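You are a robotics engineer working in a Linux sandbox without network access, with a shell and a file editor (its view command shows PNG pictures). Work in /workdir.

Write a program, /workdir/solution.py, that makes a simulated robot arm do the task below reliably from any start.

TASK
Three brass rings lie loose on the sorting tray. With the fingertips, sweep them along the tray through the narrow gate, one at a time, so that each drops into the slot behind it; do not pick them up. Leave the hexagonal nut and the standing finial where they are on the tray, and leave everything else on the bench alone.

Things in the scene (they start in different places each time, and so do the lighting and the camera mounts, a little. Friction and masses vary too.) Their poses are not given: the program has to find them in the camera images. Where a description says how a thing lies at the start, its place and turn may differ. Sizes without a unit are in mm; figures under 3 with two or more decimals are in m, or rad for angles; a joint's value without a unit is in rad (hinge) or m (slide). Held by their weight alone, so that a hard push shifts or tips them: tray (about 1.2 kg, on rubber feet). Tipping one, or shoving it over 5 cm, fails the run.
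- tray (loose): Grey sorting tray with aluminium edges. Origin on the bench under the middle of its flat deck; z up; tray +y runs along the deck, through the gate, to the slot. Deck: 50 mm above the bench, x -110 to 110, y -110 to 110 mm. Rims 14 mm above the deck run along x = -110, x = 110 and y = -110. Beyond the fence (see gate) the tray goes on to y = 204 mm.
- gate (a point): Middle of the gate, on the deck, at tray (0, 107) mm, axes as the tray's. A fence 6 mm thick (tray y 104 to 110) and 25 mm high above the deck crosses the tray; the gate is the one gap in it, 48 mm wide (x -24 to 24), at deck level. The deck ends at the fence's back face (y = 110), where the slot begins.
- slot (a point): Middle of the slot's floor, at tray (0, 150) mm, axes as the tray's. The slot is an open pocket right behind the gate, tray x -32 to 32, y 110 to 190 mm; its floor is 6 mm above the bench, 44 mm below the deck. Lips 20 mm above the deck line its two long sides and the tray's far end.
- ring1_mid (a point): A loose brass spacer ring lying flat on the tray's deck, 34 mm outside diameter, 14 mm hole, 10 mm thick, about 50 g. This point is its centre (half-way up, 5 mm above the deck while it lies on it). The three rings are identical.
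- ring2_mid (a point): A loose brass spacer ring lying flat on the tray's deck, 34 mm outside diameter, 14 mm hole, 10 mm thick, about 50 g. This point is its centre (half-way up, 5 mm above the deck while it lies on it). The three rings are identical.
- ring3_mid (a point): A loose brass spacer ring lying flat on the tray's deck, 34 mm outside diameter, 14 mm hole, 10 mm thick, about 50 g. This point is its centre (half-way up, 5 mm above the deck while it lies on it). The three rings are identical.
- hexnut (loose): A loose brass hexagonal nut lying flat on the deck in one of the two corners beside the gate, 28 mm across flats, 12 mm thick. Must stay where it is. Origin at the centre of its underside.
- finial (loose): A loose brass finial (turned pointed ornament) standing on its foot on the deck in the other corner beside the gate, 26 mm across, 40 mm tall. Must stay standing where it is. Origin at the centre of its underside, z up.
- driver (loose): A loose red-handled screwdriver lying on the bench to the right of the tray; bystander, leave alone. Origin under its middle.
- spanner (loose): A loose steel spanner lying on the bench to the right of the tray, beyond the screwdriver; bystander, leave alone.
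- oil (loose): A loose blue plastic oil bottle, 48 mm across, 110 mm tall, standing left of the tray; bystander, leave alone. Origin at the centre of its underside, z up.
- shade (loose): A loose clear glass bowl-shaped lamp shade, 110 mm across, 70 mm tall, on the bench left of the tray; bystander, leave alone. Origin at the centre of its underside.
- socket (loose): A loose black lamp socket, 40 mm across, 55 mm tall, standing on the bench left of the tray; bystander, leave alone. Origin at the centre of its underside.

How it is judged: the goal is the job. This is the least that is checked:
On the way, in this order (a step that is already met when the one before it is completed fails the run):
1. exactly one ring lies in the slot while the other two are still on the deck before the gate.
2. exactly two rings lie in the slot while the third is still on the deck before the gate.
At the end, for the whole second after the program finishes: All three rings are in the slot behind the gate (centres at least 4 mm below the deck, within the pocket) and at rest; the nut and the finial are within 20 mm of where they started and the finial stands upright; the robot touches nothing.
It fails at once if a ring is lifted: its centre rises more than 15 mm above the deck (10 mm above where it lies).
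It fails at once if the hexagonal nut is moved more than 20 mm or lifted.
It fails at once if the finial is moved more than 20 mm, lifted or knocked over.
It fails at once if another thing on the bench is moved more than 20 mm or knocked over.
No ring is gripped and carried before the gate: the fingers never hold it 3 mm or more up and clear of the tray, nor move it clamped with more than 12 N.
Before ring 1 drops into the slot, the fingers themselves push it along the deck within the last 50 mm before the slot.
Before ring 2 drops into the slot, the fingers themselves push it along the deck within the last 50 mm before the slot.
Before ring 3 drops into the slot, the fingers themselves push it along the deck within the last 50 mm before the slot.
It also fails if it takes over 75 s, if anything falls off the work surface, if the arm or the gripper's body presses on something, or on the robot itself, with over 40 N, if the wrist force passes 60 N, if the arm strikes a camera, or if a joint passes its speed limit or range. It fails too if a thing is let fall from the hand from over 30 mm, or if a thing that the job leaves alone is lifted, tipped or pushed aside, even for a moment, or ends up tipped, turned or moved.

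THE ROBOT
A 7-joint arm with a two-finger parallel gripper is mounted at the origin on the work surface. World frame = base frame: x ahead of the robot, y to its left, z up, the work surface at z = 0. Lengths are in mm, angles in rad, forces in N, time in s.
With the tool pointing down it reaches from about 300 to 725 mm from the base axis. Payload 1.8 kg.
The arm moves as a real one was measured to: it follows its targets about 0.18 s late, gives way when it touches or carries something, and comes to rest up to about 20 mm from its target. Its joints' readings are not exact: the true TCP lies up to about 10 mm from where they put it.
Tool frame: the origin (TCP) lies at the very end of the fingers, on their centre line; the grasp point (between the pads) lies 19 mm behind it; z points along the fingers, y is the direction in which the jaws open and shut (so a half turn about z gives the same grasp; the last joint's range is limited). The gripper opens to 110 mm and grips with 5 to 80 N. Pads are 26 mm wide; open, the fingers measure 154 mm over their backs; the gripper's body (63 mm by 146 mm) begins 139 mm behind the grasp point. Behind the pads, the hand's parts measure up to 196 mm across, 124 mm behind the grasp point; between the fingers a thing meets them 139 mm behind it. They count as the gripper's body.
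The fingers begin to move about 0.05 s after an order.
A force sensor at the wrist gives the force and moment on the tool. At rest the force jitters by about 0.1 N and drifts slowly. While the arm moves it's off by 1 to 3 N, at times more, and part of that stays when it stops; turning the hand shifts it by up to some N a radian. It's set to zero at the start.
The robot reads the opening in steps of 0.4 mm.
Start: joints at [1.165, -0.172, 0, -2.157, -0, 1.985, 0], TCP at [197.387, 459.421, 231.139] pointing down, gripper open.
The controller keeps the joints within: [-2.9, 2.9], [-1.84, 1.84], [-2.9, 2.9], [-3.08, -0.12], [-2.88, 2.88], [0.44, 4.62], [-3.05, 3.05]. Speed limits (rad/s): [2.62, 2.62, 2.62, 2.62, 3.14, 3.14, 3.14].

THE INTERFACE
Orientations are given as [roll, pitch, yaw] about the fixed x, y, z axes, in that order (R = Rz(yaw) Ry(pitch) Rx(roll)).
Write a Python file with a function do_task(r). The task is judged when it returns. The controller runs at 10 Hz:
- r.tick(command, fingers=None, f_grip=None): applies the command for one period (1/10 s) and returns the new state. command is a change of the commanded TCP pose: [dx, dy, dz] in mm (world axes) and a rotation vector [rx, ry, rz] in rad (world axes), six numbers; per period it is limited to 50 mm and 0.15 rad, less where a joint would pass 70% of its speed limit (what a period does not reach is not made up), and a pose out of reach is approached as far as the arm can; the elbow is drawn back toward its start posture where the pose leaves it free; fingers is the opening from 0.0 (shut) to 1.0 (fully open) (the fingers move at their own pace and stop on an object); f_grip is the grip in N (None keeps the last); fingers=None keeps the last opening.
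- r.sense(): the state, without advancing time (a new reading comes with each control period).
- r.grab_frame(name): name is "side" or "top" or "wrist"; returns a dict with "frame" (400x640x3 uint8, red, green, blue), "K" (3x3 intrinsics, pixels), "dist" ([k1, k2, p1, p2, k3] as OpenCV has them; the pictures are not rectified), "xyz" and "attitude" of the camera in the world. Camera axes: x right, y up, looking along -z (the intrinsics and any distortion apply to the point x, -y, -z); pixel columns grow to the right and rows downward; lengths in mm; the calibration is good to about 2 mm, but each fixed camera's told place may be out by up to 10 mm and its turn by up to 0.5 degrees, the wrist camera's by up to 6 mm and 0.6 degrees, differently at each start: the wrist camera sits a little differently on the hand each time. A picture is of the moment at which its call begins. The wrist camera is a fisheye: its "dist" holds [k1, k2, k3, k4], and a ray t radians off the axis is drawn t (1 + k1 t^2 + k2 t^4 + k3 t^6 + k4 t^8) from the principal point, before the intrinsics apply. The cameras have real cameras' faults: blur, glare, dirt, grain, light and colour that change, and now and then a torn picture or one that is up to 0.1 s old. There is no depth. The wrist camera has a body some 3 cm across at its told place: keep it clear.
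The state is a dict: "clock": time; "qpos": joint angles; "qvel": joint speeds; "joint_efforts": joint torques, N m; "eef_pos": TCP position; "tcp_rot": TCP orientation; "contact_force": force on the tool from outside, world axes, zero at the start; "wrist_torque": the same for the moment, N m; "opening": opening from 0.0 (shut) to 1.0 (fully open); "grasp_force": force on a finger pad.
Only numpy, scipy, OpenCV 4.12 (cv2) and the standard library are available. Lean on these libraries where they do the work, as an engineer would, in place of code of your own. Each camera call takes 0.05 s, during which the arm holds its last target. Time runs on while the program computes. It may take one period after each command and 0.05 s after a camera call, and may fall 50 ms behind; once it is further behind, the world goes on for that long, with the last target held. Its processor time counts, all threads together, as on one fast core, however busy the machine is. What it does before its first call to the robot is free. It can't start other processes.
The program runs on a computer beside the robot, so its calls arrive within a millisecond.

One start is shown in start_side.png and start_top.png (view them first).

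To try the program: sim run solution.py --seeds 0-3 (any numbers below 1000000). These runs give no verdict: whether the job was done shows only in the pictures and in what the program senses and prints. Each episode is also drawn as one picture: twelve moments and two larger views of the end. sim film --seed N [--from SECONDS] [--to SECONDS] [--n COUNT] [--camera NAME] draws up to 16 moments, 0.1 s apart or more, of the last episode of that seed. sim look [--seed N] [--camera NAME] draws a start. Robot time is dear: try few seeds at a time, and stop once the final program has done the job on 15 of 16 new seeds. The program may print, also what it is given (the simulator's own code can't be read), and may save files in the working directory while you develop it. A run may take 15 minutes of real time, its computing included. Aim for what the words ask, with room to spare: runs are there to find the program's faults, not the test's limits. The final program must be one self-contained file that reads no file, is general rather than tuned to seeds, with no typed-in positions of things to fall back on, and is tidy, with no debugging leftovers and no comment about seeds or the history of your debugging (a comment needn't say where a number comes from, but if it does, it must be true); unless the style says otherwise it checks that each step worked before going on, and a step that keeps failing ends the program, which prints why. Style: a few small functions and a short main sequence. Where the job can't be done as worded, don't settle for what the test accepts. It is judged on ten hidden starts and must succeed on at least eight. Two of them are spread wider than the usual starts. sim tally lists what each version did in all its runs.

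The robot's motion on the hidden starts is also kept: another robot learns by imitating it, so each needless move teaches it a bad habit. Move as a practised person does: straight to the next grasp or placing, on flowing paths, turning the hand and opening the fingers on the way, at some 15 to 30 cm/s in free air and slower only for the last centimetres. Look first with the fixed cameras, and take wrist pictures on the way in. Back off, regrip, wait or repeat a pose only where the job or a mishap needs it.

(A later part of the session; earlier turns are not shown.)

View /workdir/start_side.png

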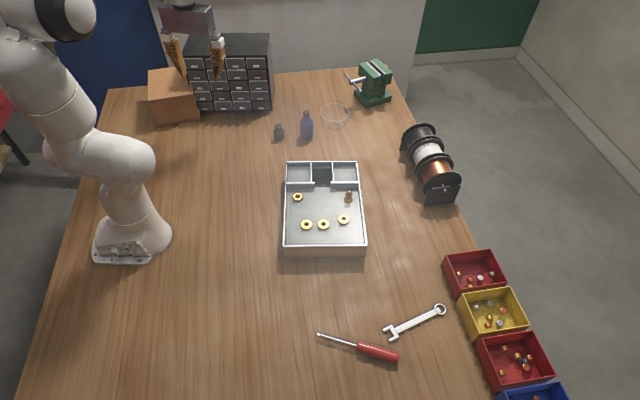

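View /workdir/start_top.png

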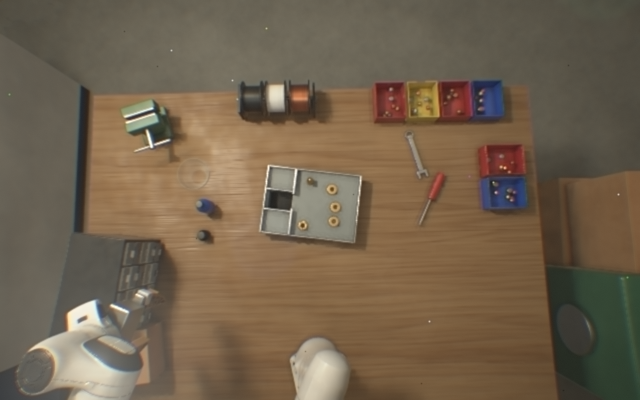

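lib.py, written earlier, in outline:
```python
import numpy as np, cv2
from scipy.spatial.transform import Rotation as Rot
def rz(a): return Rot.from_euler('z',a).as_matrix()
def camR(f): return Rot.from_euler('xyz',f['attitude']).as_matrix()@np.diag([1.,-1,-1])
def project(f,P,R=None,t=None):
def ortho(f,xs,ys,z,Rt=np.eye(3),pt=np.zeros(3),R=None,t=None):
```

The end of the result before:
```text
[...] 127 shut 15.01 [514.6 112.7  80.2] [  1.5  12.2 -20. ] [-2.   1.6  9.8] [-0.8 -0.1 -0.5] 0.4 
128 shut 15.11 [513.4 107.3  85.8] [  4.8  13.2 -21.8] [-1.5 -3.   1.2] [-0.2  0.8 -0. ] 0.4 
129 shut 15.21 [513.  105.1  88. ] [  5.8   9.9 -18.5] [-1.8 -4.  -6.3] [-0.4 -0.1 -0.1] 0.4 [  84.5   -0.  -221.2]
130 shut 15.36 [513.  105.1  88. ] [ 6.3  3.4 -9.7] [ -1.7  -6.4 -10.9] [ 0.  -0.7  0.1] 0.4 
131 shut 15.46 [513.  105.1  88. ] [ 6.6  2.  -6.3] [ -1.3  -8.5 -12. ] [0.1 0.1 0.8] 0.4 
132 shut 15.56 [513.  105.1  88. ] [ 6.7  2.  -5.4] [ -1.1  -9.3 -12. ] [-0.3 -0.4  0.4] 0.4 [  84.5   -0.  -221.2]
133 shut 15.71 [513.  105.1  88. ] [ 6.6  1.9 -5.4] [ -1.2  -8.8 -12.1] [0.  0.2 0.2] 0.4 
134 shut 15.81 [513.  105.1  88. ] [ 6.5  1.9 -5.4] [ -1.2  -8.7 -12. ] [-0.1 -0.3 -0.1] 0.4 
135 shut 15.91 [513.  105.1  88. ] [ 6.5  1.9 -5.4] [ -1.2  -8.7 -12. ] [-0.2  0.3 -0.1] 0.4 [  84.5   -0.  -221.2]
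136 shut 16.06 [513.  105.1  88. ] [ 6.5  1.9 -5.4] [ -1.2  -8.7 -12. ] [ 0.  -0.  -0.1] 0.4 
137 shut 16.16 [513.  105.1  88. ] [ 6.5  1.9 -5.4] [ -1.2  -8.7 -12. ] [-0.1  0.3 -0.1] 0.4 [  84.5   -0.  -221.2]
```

```bash
cd /workdir; python3 -c "
from lib import *
import pickle,glob
d,b,log=pickle.load(open(sorted(glob.glob('data/p1*'))[-1],'rb'))
im=[log[i]['f']['frame'] for i in (8,14,20,32,38,48,57,99,137)]
cv2.imwrite('a.png',np.vstack([np.hstack(im[i:i+3]) for i in (0,3,6)])[...,::-1])
cv2.imwrite('b.png',np.hstack([cv2.resize(log[i]['f']['frame'][150:400,220:420],None,fx=3,fy=3,interpolation=cv2.INTER_CUBIC) for i in (48,99,137)])[...,::-1])
"
```

View /workdir/a.png

View /workdir/b.png

View /workdir/pics/film_2_0.png

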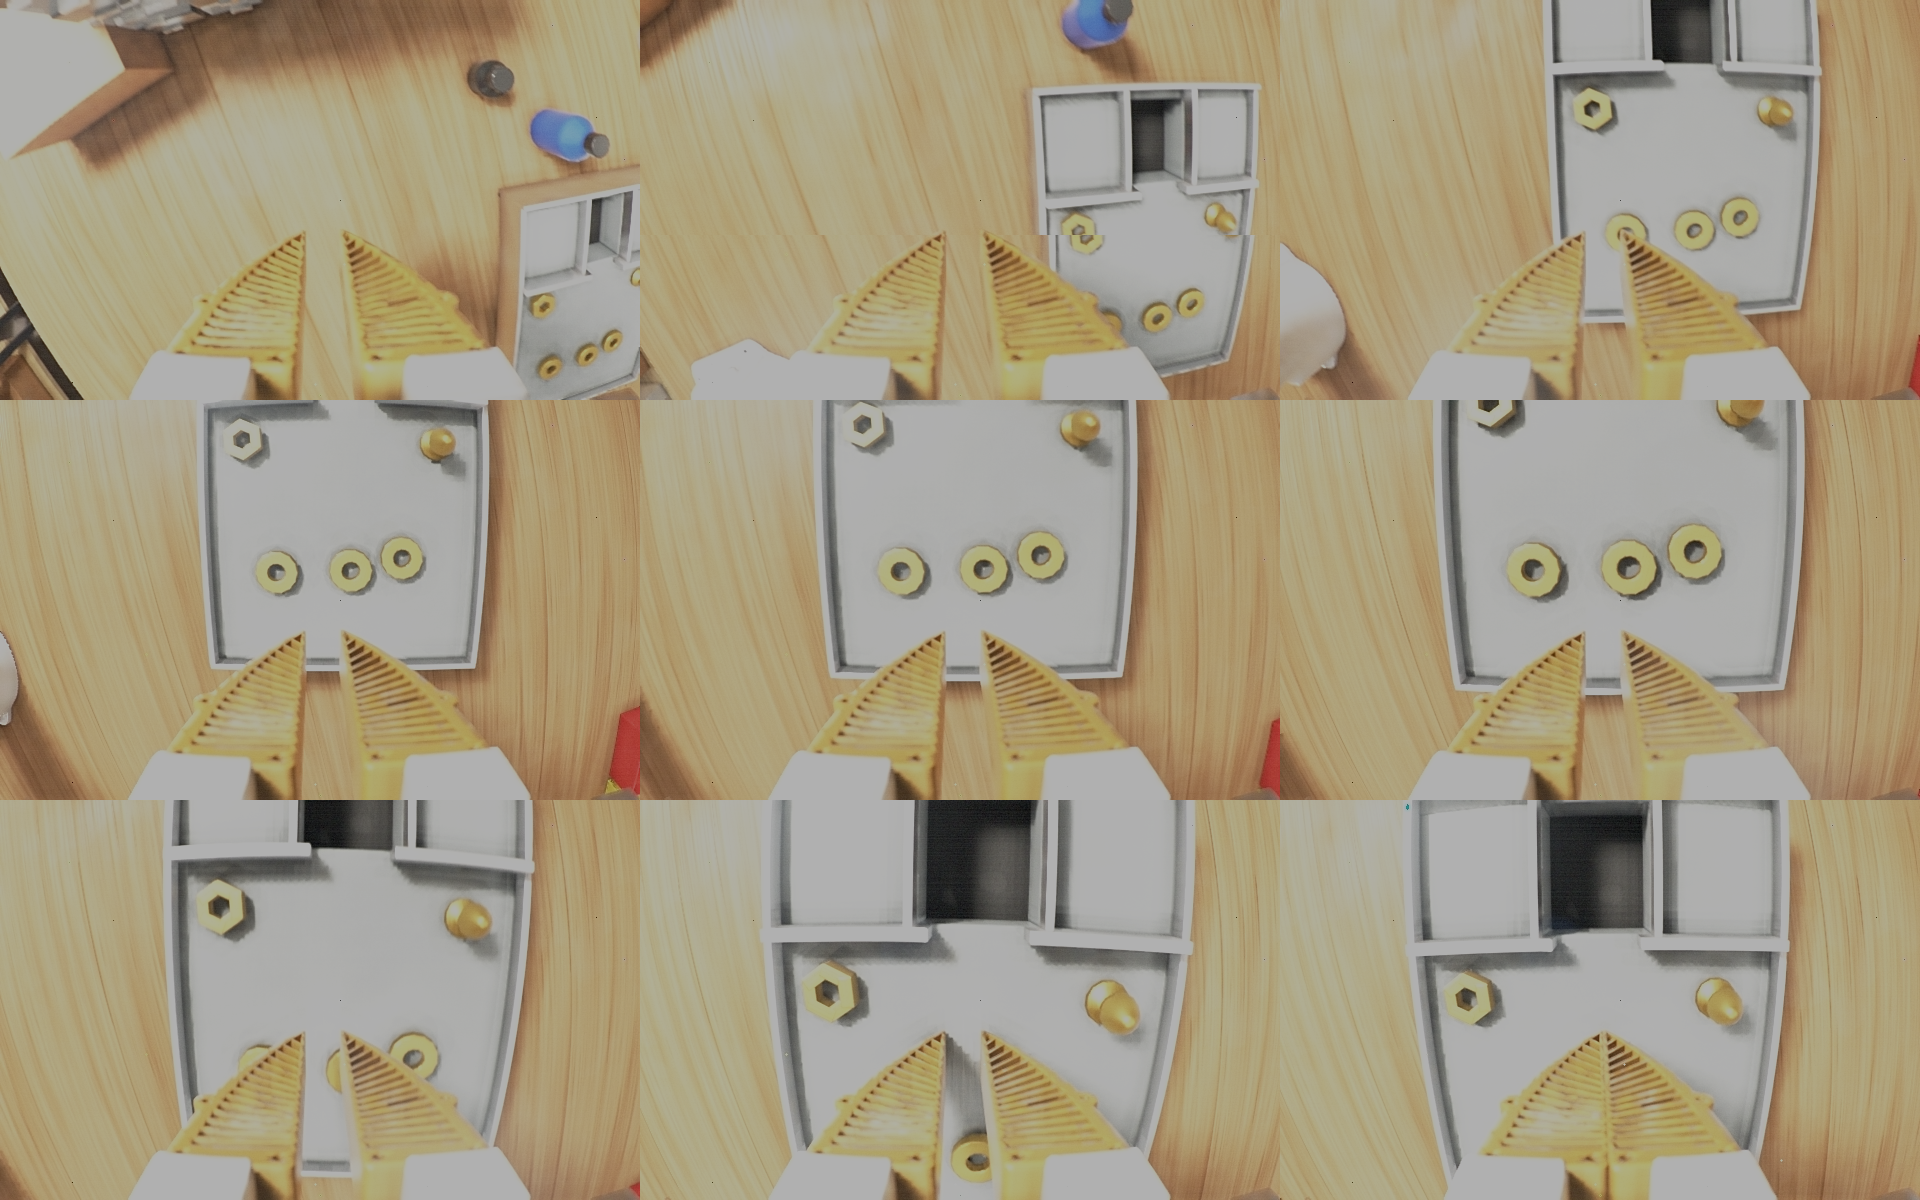

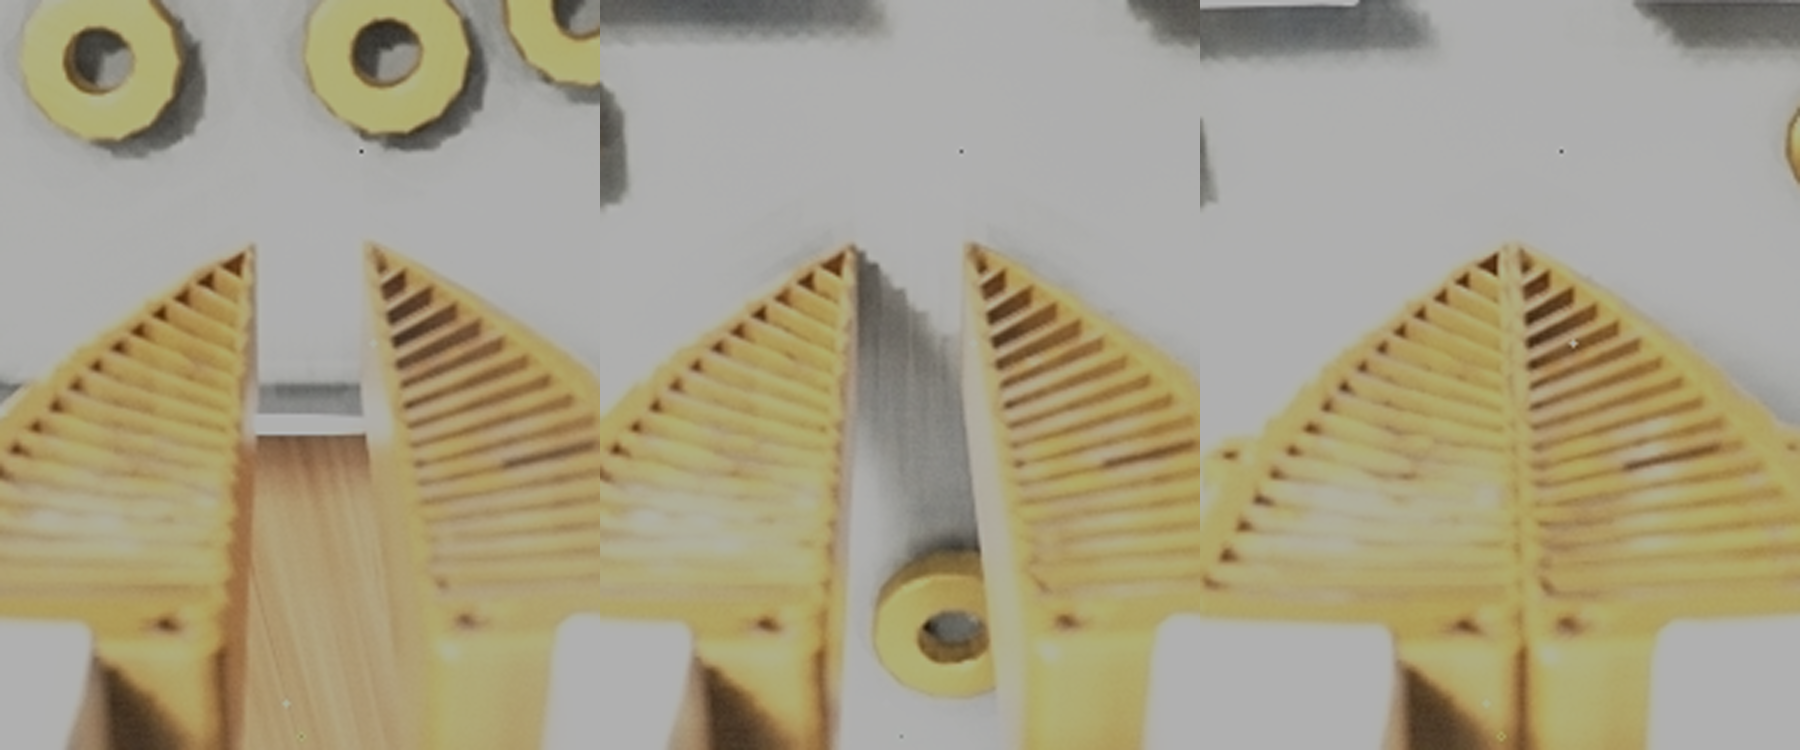

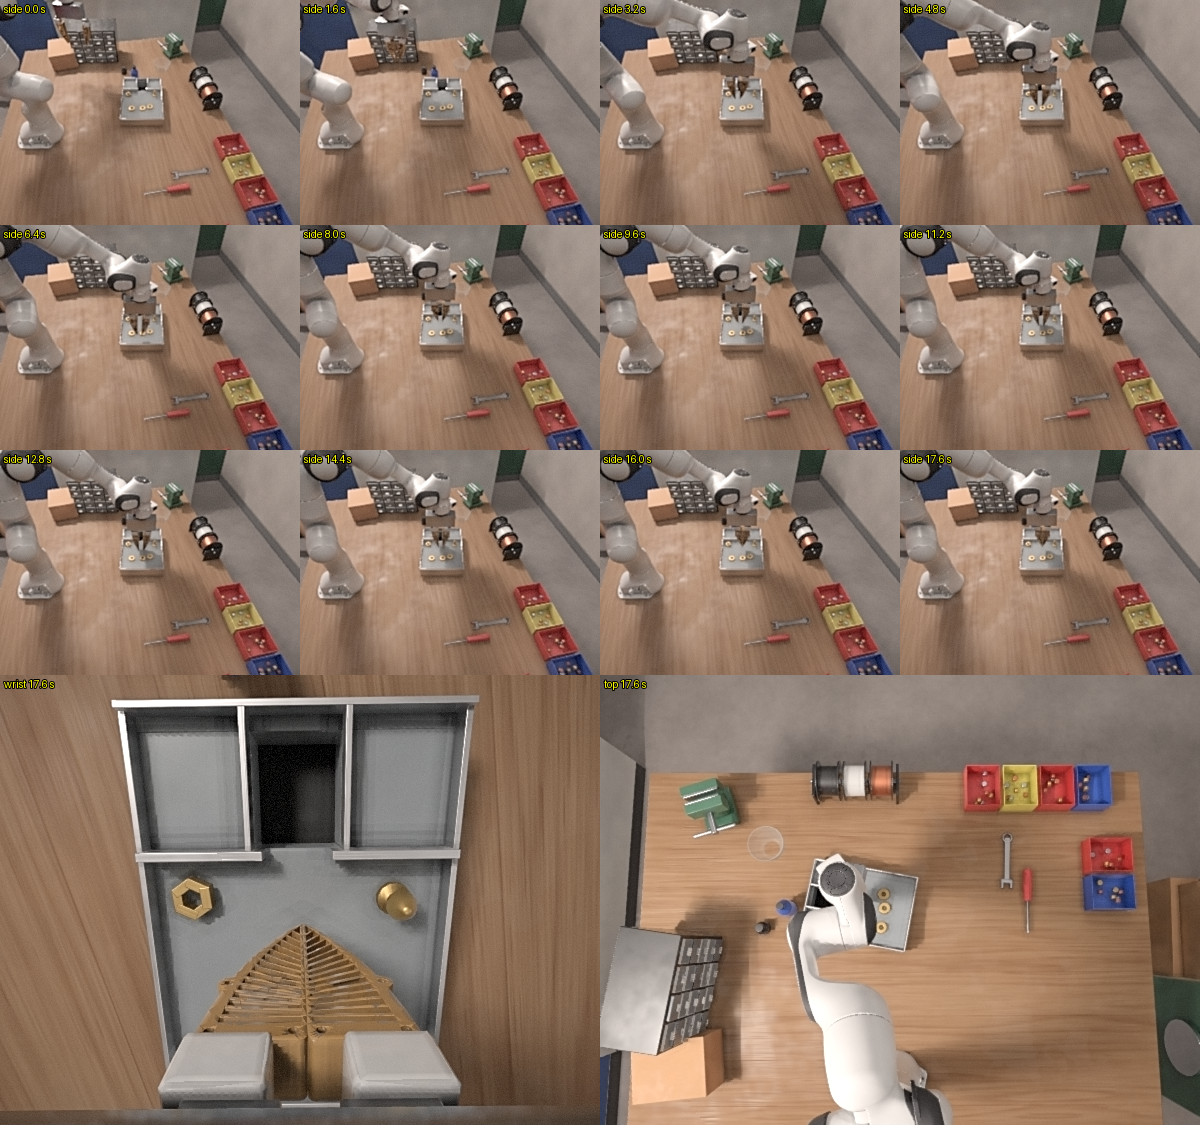

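```bash
cd /workdir; cat > kin.py <<'E'
from lib import *
DH=[(0,333,0),(0,0,-np.pi/2),(0,316,np.pi/2),(82.5,0,np.pi/2),(-82.5,384,-np.pi/2),(0,0,np.pi/2),(88,0,np.pi/2)]
def fk(q,L=0):
    T=np.eye(4);Z=[];O=[]
    for (a,d,al),t in zip(DH,q):
        ca,sa,c,s=np.cos(al),np.sin(al),np.cos(t),np.sin(t)
        T=T@np.array([[c,-s,0,a],[s*ca,c*ca,-sa,-d*sa],[s*sa,c*sa,ca,d*ca],[0,0,0,1]]);Z.append(T[:3,2]);O.append(T[:3,3])
    p=T[:3,3]+L*T[:3,2];Z=np.array(Z);O=np.array(O)
    return p,T[:3,:3],np.vstack([np.cross(Z,p-O).T,Z.T])
E
python3 -c "
from kin import *
import pickle,glob
np.set_printoptions(precision=1,suppress=True,linewidth=200)
d,b,log=pickle.load(open(sorted(glob.glob('data/p1*'))[-1],'rb'))
for i in (0,50,100):
  s=log[i]['s'];p,R,J=fk(s['qpos']);print((s['eef_pos']-p)@R, Rot.from_matrix(R.T@Rot.from_euler('xyz',s['tcp_rot']).as_matrix()).as_rotvec())
L=((s['eef_pos']-p)@R)[2];print(L)
for i,l in enumerate(log):
    s=l['s'];R=Rot.from_euler('xyz',s['tcp_rot']);J=fk(s['qpos'],L)[2]
    e=np.r_[l['cmd']-s['eef_pos'],(Rot.from_rotvec(l['R'])*R.inv()).as_rotvec()]
    if i%2==0: print(i,l['tag'],np.linalg.pinv(J)@e*1000,s['qvel']*1000,s['qpos'][2].round(3))
"; python3 -c "import matplotlib; print('mpl')"
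```

```text
[ -0.   -0.  348.3] [ 0. -0. -0.]
[  0.   -0.  348.3] [ 0.  0. -0.]
[  0.   -0.  348.3] [0. 0. 0.]
348.29999999999995
0 in [-1.7 -4.1 -2.4 -5.1 -0.4  1.  -4.8] [-0.5 -0.2 -0.4 -0.   1.8  0.7  0.4] 0.0
2 in [-13.6 -34.4 -19.4 -42.1  -4.    8.8 -40.4] [ -6.6  -0.1 -31.5 -24.5   0.5   1.   -0.7] -0.001
4 in [-24.6 -80.  -34.2 -88.3 -13.5  22.  -74.5] [ -89.6  -87.5 -122.7 -144.    -1.3    1.4 -245.8] -0.021
6 in [ -27.4  -94.2  -37.7 -102.5  -23.7   34.8  -80.6] [-162.9 -239.1 -192.8 -261.6  -48.6   -1.6 -350.3] -0.066
8 in [ -41.1 -103.9  -57.5 -117.2  -36.4   45.3 -111. ] [-215.8 -276.3 -254.  -312.5 -127.8   31.  -493.2] -0.108
10 in [ -44.3  -82.9  -62.1  -92.1  -45.8   43.2 -114.5] [-249.6 -217.6 -262.8 -250.4 -150.    51.5 -524.8] -0.176
12 in [ -41.5  -53.2  -60.1  -58.4  -45.6   39.6 -107. ] [-311.8 -126.3 -310.6 -155.6 -121.6   60.6 -573.3] -0.256
14 in [ -50.1  -27.4  -80.   -34.9  -51.4   41.5 -133.5] [-340.2  -16.8 -328.8  -59.1 -149.7   89.7 -691.5] -0.315
16 in [ -35.    19.8  -72.6    4.6  -38.3   40.5 -121.4] [-284.7   13.6 -266.     2.   -68.7   97.7 -614.5] -0.395
18 in [ -16.4   63.5  -59.4   48.5  -19.3   26.3 -100.4] [-271.6  159.1 -231.    69.7   -0.5  104.1 -544.3] -0.463
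20 in [  -9.6   84.9  -64.5   69.4    2.7   24.5 -108.7] [-246.2  266.7 -159.6  195.3    1.1   86.8 -540.3] -0.499
22 in [ -0.1  70.6 -41.3  58.5  24.1  20.2 -78.9] [-207.   252.3  -32.3  182.7  116.5   38.1 -382.8] -0.526
24 in [  3.2  38.1 -14.1  33.6  17.9  15.4 -36.1] [-133.8  172.    -0.6  122.7   75.5    9.1 -192.8] -0.527
26 in [  5.3  18.4  -2.9  19.   12.1  14.8 -17.4] [-160.5   58.   148.8   33.    47.2    0.9  -49. ] -0.515
28 in [  3.1  15.9  -4.6  16.5  11.6  15.4 -19. ] [-134.3    6.4  142.1    0.8   30.3    0.4  -12.6] -0.477
30 in [  2.8  16.9  -4.7  16.4  11.7  15.9 -19.2] [-114.6    8.2  108.4    0.8   20.5   -0.4  -22. ] -0.441
32 in [  2.9  16.7  -4.2  16.3  11.6  16.2 -18.7] [-143.    12.5  138.4   -2.1   27.9    1.8  -23. ] -0.417
34 low [  0.8  27.5  -8.9  -3.   14.   46.6 -25.2] [-115.6   32.4  102.     0.1   31.3   30.   -32.4] -0.387
36 low [ -1.6  33.7 -11.5 -34.6  16.2  80.7 -29.9] [-107.8  153.6   54.1  -78.4   44.2  202.5  -74.6] -0.365
38 low [ -2.6  37.8 -11.5 -41.1  20.3  91.6 -34.1] [-137.3  196.2   68.6 -172.7   75.5  354.7 -107.8] -0.353
40 low [ -0.6  14.2  -4.3 -18.2  17.9  52.8 -26. ] [-111.1  146.9   74.3  -75.9   52.9  195.2  -66.8] -0.337
42 low [  0.3  -5.1  -1.3 -10.3  13.5  30.  -19.7] [-79.   13.2  78.6   1.3   8.5  10.5  -4.6] -0.313
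44 low [  0.1  -5.1  -1.5 -10.3  13.3  29.4 -20. ] [-96.7   1.1 100.9  -0.3   5.9   2.7  -2.6] -0.295
46 low [  0.1  -4.8  -1.5 -10.3  13.3  29.3 -20.1] [-78.1   2.   78.    0.5   7.1   0.5  -3.9] -0.275
48 low [  0.1  -4.5  -1.5 -10.3  13.3  29.3 -20. ] [-63.3   0.6  62.2  -0.2   3.8  -1.3  -4. ] -0.254
50 fwd [ 7.9  0.5  6.8 -4.7 15.5 28.2 -5.1] [-58.   -0.4  80.2  -0.1  13.3   0.5  -0.7] -0.238
52 fwd [16.8 14.1 17.3 10.9 14.1 23.9 31.9] [ -0.3   0.7 135.5  -0.4  41.    7.2   0.3] -0.208
54 fwd [26.4 32.7 28.  33.8 14.4 16.9 62.9] [ -0.3  31.2 216.4  33.8  24.8   5.  185.4] -0.174
56 fwd [24.6 41.1 25.5 45.2 13.  10.9 61.7] [ 45.7  91.  158.1 105.9  17.3   1.3 199.2] -0.123
58 fwd [16.6 35.6 16.4 41.6  9.7  4.7 47.1] [ 75.  110.6 114.2 119.3   6.7  -1.3 169.7] -0.086
60 fwd [ 9.5 25.8  9.  33.1  8.2  1.7 34.3] [ 32.1  83.1  76.   91.6   3.3  -1.6 106.2] -0.067
62 fwd [ 2.9 13.   2.4 19.7  7.4  1.5 21.8] [-1.  20.4 -0.5 17.7 -0.6 -0.4  2. ] -0.057
64 fwd [ 2.9 11.8  2.4 18.5  7.4  1.5 21.8] [-1.6  1.  -1.1  1.6  0.2 -1.2  0.4] -0.057
66 fwd [ 2.8 11.8  2.4 18.5  7.4  1.5 21.8] [ 0.5  0.5 -0.3 -0.4 -0.9 -0.4  1.3] -0.057
68 fwd [ 2.5 11.8  2.1 18.5  7.3  1.5 21.4] [-0.3 -0.9  4.4  0.8  0.4 -1.5  2.2] -0.056
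70 down [ 1.8 17.5  1.5 15.   7.7 11.6 20.3] [-0.5 10.2  3.3  1.4 -0.4  1.2  1.9] -0.055
72 down [ 1.5 19.7  1.2 11.6  8.2 21.5 19.6] [-6.8 31.8  9.2 -0.5 -0.5  1.7  1.4] -0.054
74 down [ 1.3 16.8  1.   8.4  8.5 27.  19.3] [-10.9  37.4  10.1   1.   -0.4  31.8  -0.2] -0.051
76 down [ 1.4 16.3  1.   5.3  8.8 30.  19.1] [-12.2  36.6  12.1   1.5  -2.1  38.6  -1.4] -0.049
78 down [ 1.4 13.2  1.   2.4  9.  30.1 19. ] [-8.3 38.6  8.3 -1.  -1.9 33.8  1. ] -0.046
80 down [ 1.4 13.   1.  -0.5  9.2 33.1 18.8] [-10.   36.7  11.2   0.1   0.4  37.6   0.3] -0.045
82 down [ 1.5 10.1  1.  -3.2  9.3 33.1 18.7] [-5.8 37.9  8.6 -0.3  0.4 33.5  0.2] -0.042
84 down [ 1.5 10.1  1.  -5.8  9.4 35.9 18.6] [-8.7 37.8  9.1 -0.9  0.9 39.4  0.3] -0.04
86 down [ 1.5  7.3  1.  -8.3  9.5 35.8 18.5] [-7.5 39.   6.   0.3  1.2 33.1  0.3] -0.038
88 down [  1.5   7.4   1.  -10.6   9.6  38.5  18.3] [-7.7 38.8  8.9  0.9 -0.5 38.4 -0.6] -0.037
90 down [  1.5   4.9   1.  -12.6   9.7  38.   18.2] [-4.1 37.6  4.4 -1.9  1.  34.8 -0.3] -0.035
92 down [  1.5   9.5   1.  -14.7   9.8  44.6  18.2] [-6.8  0.2  6.6  1.1  0.4  0.8 -1.7] -0.034
94 down [  1.5  17.    1.1 -16.1   9.9  52.9  18.2] [-5.  -1.2  5.5  1.2  0.7  1.7 -0.4] -0.032
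96 hold [  1.6  17.    1.1 -15.6   9.7  52.1  18.3] [-7.1 -0.2  5.  -0.4  0.1 -0.1  0.4] -0.031
98 hold [  1.7  17.    1.1 -15.6   9.4  52.1  18.5] [-5.5 -1.1  5.3 -0.5  0.4 -1.1 -1.6] -0.03
100 up [  1.8  14.2   1.  -14.8   9.1  48.4  18.7] [-4.  -0.6  2.7  0.6 -0.1 -0.7  0.4] -0.029
102 up [  1.8   8.6   1.  -13.1   8.7  41.1  18.8] [-4.3  1.6  3.9 -0.1  1.2  0.  -0.2] -0.028
104 up [  1.9   3.    1.  -11.4   8.4  33.8  19. ] [-5.3 -1.1  3.3  1.7  1.3  1.2 -0.3] -0.028
106 up [ 2.  -2.4  0.9 -9.7  8.  26.4 19.2] [-5.1 -2.2  3.7 -0.7  0.  -0.7  2.8] -0.027
108 up [ 2.  -7.6  0.9 -8.   7.7 19.1 19.2] [-3.4 -3.7  2.5 -0.7 -0.4 -1.8  0.9] -0.026
110 slide [ 4.3 -7.8  2.6 -4.   7.3 14.6 23.3] [-3.5  0.4  2.1  0.7 -0.   0.1  1.4] -0.025
112 slide [15.6  5.3 11.3 13.7  6.3  9.5 41.7] [ 0.   1.2 37.4 10.5  1.4 -0.3 53.2] -0.023
114 slide [15.5 19.5 10.1 29.5  1.9  4.3 43.4] [ 14.8   2.5  90.   26.8   0.2  -0.6 107.4] -0.0
116 slide [ 5.5 17.4  1.9 22.5  0.3  3.2 26.8] [31.  29.  12.4 36.7 -0.4  1.2 40. ] 0.012
118 slide [ 4.3 13.1  0.9 18.6  0.4  3.2 24.7] [-0.7 12.2 -1.3  6.5  0.  -1.  -0.3] 0.012
120 slide [ 4.3 12.   0.9 18.1  0.4  3.1 24.7] [-0.   1.1 -1.6  1.5  0.5 -0.7  0.9] 0.012
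122 slide [ 4.3 12.   0.9 18.   0.4  3.1 24.7] [ 0.7 -1.1  0.9 -0.  -0.  -0.1  0.4] 0.012
124 shut [ 2.1  5.4 -0.7 15.8  0.8 -1.3 20.7] [-0.  -0.5  0.1  0.2 -0.1  0.7  0.1] 0.012
126 shut [-10.1 -32.4  -9.    1.8   3.1 -26.5  -2.6] [  0.6   1.5 -26.2  20.5   0.4   1.1   0.4] 0.011
128 shut [-13.7 -57.1  -9.5 -10.1   5.1 -49.5 -25.8] [ -49.8 -100.5  -47.    -1.6   -0.1  -78.8   -1.8] -0.0
130 shut [ -3.8 -30.3  -1.4  -9.3   4.3 -26.9 -19.3] [ -32.5 -103.5  -16.1   -1.     0.   -79.7  -32.1] -0.01
132 shut [ -2.2 -20.8  -0.3  -9.    4.2 -20.7 -17.6] [-0.3  0.8 -1.1  0.2 -0.9 -0.5 -1.3] -0.01
134 shut [ -2.2 -20.8  -0.3  -9.    4.2 -20.1 -17.6] [ 1.  -0.3  1.4 -1.1 -0.7 -1.8 -0.1] -0.01
136 shut [ -2.2 -20.8  -0.3  -9.    4.2 -20.1 -17.6] [-0.3  2.4  0.3  1.4  0.3  1.1 -0.1] -0.01
Traceback (most recent call last):
  File "<string>", line 1, in <module>
    import matplotlib; print('mpl')
    ^^^^^^^^^^^^^^^^^
ModuleNotFoundError: No module named 'matplotlib'
```

```bash
cd /workdir; python3 -c "
from kin import *
import pickle,glob
np.set_printoptions(precision=2,suppress=True,linewidth=200)
d,b,log=pickle.load(open(sorted(glob.glob('data/p1*'))[-1],'rb'))
for i,l in enumerate(log):
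    s=l['s'];R=Rot.from_euler('xyz',s['tcp_rot']);J=fk(s['qpos'],348.3)[2];Jf=fk(s['qpos'],107)[2];Jf[:3]/=1000
    e=np.linalg.pinv(J)@np.r_[l['cmd']-s['eef_pos'],(Rot.from_rotvec(l['R'])*R.inv()).as_rotvec()]
    K=np.diag([40,30,50,25,35,25,10])+Jf.T@np.diag([750,750,750,15,15,15])@Jf
    K2=np.diag([40,30,50,25,35,25,10])+Jf.T@np.diag([400,400,400,15,15,15])@Jf
    D=np.diag([4,6,5,5,3,2,1])+Jf.T@np.diag([37,37,37,2,2,2])@Jf
    if i%3==0: print(i,l['tag'],K@e-D@s['qvel'],K2@e-D@s['qvel'],s['qvel'])
"
```

```text
0 in [-0.83 -0.16 -0.91 -0.43 -0.13 -0.11 -0.07] [-0.46 -0.14 -0.53 -0.29 -0.08 -0.05 -0.07] [-0. -0. -0. -0.  0.  0.  0.]
3 in [-7.48 -3.92 -8.06 -3.16 -1.35 -0.75 -0.7 ] [-3.49 -3.11 -3.95 -1.88 -0.85 -0.05 -0.7 ] [-0.06 -0.02 -0.08 -0.08 -0.    0.   -0.14]
6 in [-8.96 -4.39 -9.67 -4.29 -2.1  -0.69 -0.82] [-3.35 -3.06 -3.89 -2.33 -1.37  0.42 -0.82] [-0.16 -0.24 -0.19 -0.26 -0.05 -0.   -0.35]
9 in [-10.14  -2.92 -11.11  -4.2   -2.66  -0.52  -0.92] [-3.58 -2.19 -4.36 -2.09 -1.78  0.59 -0.92] [-0.25 -0.25 -0.27 -0.28 -0.1   0.05 -0.48]
12 in [-10.3   -1.95 -11.51  -2.26  -2.95  -0.03  -0.94] [-3.46 -1.6  -4.51 -1.15 -2.03  0.74 -0.94] [-0.31 -0.13 -0.31 -0.16 -0.12  0.06 -0.57]
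15 in [ -9.3    0.22 -11.     0.02  -2.79   0.69  -0.91] [-2.89  0.01 -4.41 -0.11 -1.96  0.96 -0.91] [-0.31 -0.   -0.31 -0.01 -0.08  0.07 -0.6 ]
18 in [-6.75  2.07 -9.23  4.37 -2.13  1.64 -0.82] [-1.63  1.4  -3.88  2.66 -1.49  1.16 -0.82] [-0.27  0.16 -0.23  0.07 -0.    0.1  -0.54]
21 in [-3.49  1.59 -6.37  4.   -0.17  1.85 -0.63] [-0.28  0.93 -2.97  2.15  0.2   1.18 -0.63] [-0.21  0.27 -0.1   0.2   0.06  0.04 -0.41]
24 in [ 0.39  0.09 -1.    2.74  0.25  1.51 -0.34] [ 1.09 -0.12 -0.26  1.56  0.34  1.04 -0.34] [-0.13  0.17 -0.    0.12  0.08  0.01 -0.19]
27 in [ 0.89 -0.17 -0.55  2.57  0.3   1.32 -0.32] [ 0.74 -0.03 -0.71  1.66  0.29  1.   -0.32] [-0.12  0.01  0.13  0.    0.02 -0.   -0.  ]
30 in [ 0.66  0.17 -0.68  2.34  0.3   1.28 -0.31] [ 0.7   0.19 -0.65  1.54  0.31  0.98 -0.31] [-0.11  0.01  0.11  0.    0.02 -0.   -0.02]
33 low [ 0.41  1.2  -0.93  1.19  0.32  1.32 -0.34] [ 0.51  0.74 -0.8   0.9   0.34  1.12 -0.34] [-0.1   0.01  0.1  -0.    0.02 -0.   -0.01]
36 low [-0.56  6.63 -2.17 -6.66  0.37  0.65 -0.37] [ 0.09  2.77 -1.3  -3.05  0.42  1.32 -0.37] [-0.11  0.15  0.05 -0.08  0.04  0.2  -0.07]
39 low [-0.08  2.86 -1.16 -2.99  0.53  0.88 -0.36] [ 0.37  0.24 -0.63 -0.58  0.55  1.36 -0.36] [-0.11  0.19  0.05 -0.12  0.05  0.24 -0.08]
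42 low [ 0.46 -0.92 -0.32  0.33  0.47  1.14 -0.34] [ 0.47 -0.82 -0.32  0.25  0.47  1.13 -0.34] [-0.08  0.01  0.08  0.    0.01  0.01 -0.  ]
45 low [ 0.3  -0.68 -0.4   0.19  0.47  1.1  -0.35] [ 0.36 -0.61 -0.34  0.14  0.47  1.09 -0.35] [-0.07  0.    0.07  0.    0.    0.   -0.  ]
48 low [ 0.31 -0.63 -0.33  0.17  0.48  1.1  -0.34] [ 0.36 -0.58 -0.29  0.13  0.48  1.1  -0.34] [-0.06  0.    0.06 -0.    0.   -0.   -0.  ]
51 fwd [ 5.32 -0.18  4.69  1.2   0.76  1.3   0.14] [ 2.86 -0.16  2.22  0.81  0.67  1.15  0.14] [-0.04 -0.    0.12 -0.    0.03  0.01 -0.  ]
54 fwd [8.7  0.6  7.95 3.72 0.97 1.67 0.75] [4.09 0.57 3.35 2.37 0.79 1.18 0.75] [-0.    0.03  0.22  0.03  0.02  0.01  0.19]
57 fwd [7.85 0.54 7.59 3.95 0.89 1.49 0.69] [3.42 0.47 3.16 2.22 0.73 0.89 0.69] [0.07 0.11 0.16 0.13 0.02 0.   0.22]
60 fwd [ 2.61 -0.26  2.43  2.99  0.64  0.98  0.55] [ 0.87 -0.11  0.69  1.7   0.58  0.56  0.55] [ 0.03  0.08  0.08  0.09  0.   -0.    0.11]
63 fwd [ 0.95 -0.55  0.96  2.58  0.57  0.77  0.54] [ 0.42 -0.21  0.43  1.64  0.55  0.49  0.54] [-0.    0.01 -0.    0.   -0.    0.   -0.  ]
66 fwd [ 0.91 -0.5   0.92  2.57  0.57  0.77  0.54] [ 0.39 -0.17  0.4   1.65  0.55  0.49  0.54] [ 0.  0. -0. -0. -0. -0.  0.]
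69 down [0.57 0.41 0.55 1.87 0.57 0.75 0.53] [0.17 0.38 0.15 1.25 0.55 0.53 0.53] [ 0. -0.  0. -0.  0.  0.  0.]
72 down [0.33 1.15 0.26 1.12 0.6  1.11 0.54] [ 0.05  0.53 -0.02  0.98  0.59  0.99  0.54] [-0.01  0.03  0.01 -0.   -0.    0.    0.  ]
75 down [0.3  0.91 0.2  0.89 0.62 1.19 0.53] [ 0.04  0.34 -0.06  0.79  0.61  1.09  0.53] [-0.01  0.04  0.01 -0.    0.    0.03  0.  ]
78 down [0.31 0.76 0.24 0.52 0.64 1.14 0.53] [ 0.05  0.18 -0.03  0.56  0.63  1.09  0.53] [-0.01  0.04  0.01 -0.   -0.    0.03  0.  ]
81 down [ 0.29  1.19  0.21 -0.18  0.65  1.06  0.53] [ 0.04  0.39 -0.05  0.14  0.64  1.09  0.53] [-0.01  0.04  0.01 -0.   -0.    0.04 -0.  ]
84 down [ 0.3   1.21  0.22 -0.6   0.65  1.01  0.53] [ 0.04  0.39 -0.04 -0.14  0.64  1.08  0.53] [-0.01  0.04  0.01 -0.    0.    0.04  0.  ]
87 down [ 0.29  1.17  0.23 -0.95  0.66  0.97  0.53] [ 0.03  0.35 -0.03 -0.39  0.66  1.08  0.53] [-0.01  0.03  0.01  0.   -0.    0.04  0.  ]
90 down [ 0.27  0.99  0.24 -1.15  0.66  0.94  0.53] [ 0.02  0.18 -0.02 -0.5   0.66  1.08  0.53] [-0.    0.04  0.   -0.    0.    0.03 -0.  ]
93 down [ 0.32  3.64  0.28 -2.91  0.67  0.91  0.52] [ 0.06  1.98  0.02 -1.58  0.67  1.2   0.52] [-0.01 -0.    0.01 -0.   -0.    0.   -0.  ]
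96 hold [ 0.35  4.43  0.32 -3.41  0.66  0.88  0.52] [ 0.09  2.46  0.04 -1.86  0.65  1.21  0.52] [-0.01 -0.    0.01 -0.    0.   -0.    0.  ]
99 hold [ 0.33  4.42  0.3  -3.4   0.65  0.88  0.53] [ 0.05  2.45  0.02 -1.85  0.64  1.21  0.53] [-0.    0.    0.01 -0.   -0.    0.   -0.  ]
102 up [ 0.37  2.38  0.33 -1.98  0.61  0.9   0.52] [ 0.09  1.24  0.04 -1.06  0.61  1.1   0.52] [-0.  0.  0. -0.  0.  0. -0.]
105 up [ 0.37  0.46  0.32 -0.62  0.6   0.9   0.53] [ 0.08  0.13  0.03 -0.32  0.6   0.96  0.53] [-0. -0.  0.  0. -0. -0. -0.]
108 up [ 0.41 -1.41  0.36  0.71  0.58  0.89  0.52] [ 0.12 -0.97  0.06  0.41  0.57  0.83  0.52] [-0. -0.  0. -0. -0. -0.  0.]
111 slide [ 3.38 -1.89  3.31  2.2   0.56  1.04  0.59] [ 1.82 -1.18  1.75  1.35  0.54  0.82  0.59] [-0.    0.    0.01 -0.   -0.    0.    0.02]
114 slide [ 4.52 -0.47  4.02  3.61  0.35  1.14  0.61] [2.04 0.03 1.54 2.17 0.31 0.7  0.61] [ 0.01  0.    0.09  0.03  0.   -0.    0.11]
117 slide [ 0.97 -0.24  0.86  2.32  0.25  0.76  0.54] [ 0.45 -0.07  0.35  1.49  0.24  0.5   0.54] [ 0.    0.02 -0.    0.02  0.   -0.    0.  ]
120 slide [ 1.   -0.44  0.89  2.49  0.25  0.79  0.54] [ 0.49 -0.14  0.37  1.6   0.24  0.52  0.54] [-0.  0. -0.  0.  0. -0.  0.]
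123 slide [ 0.97 -0.4   0.84  2.46  0.26  0.77  0.54] [ 0.45 -0.11  0.32  1.58  0.25  0.51  0.54] [ 0. -0.  0. -0. -0.  0.  0.]
126 shut [-4.39 -7.07 -4.29  4.28  0.23  0.28  0.2 ] [-2.51 -4.19 -2.42  2.2   0.26 -0.15  0.2 ] [ 0.    0.   -0.03  0.02  0.    0.    0.  ]
129 shut [-2.61 -6.66 -2.52  2.89  0.02 -0.37 -0.4 ] [-0.92 -3.27 -0.83  1.01  0.05 -0.69 -0.4 ] [-0.06 -0.14 -0.04 -0.    0.   -0.13 -0.05]
132 shut [-0.41 -2.61 -0.33  0.19  0.04 -0.67 -0.35] [-0.17 -1.63 -0.09 -0.06  0.05 -0.66 -0.35] [-0.  0. -0.  0. -0. -0. -0.]
135 shut [-0.46 -2.61 -0.39  0.22  0.04 -0.65 -0.35] [-0.22 -1.62 -0.14 -0.05  0.05 -0.64 -0.35] [ 0. -0.  0.  0. -0. -0. -0.]
```

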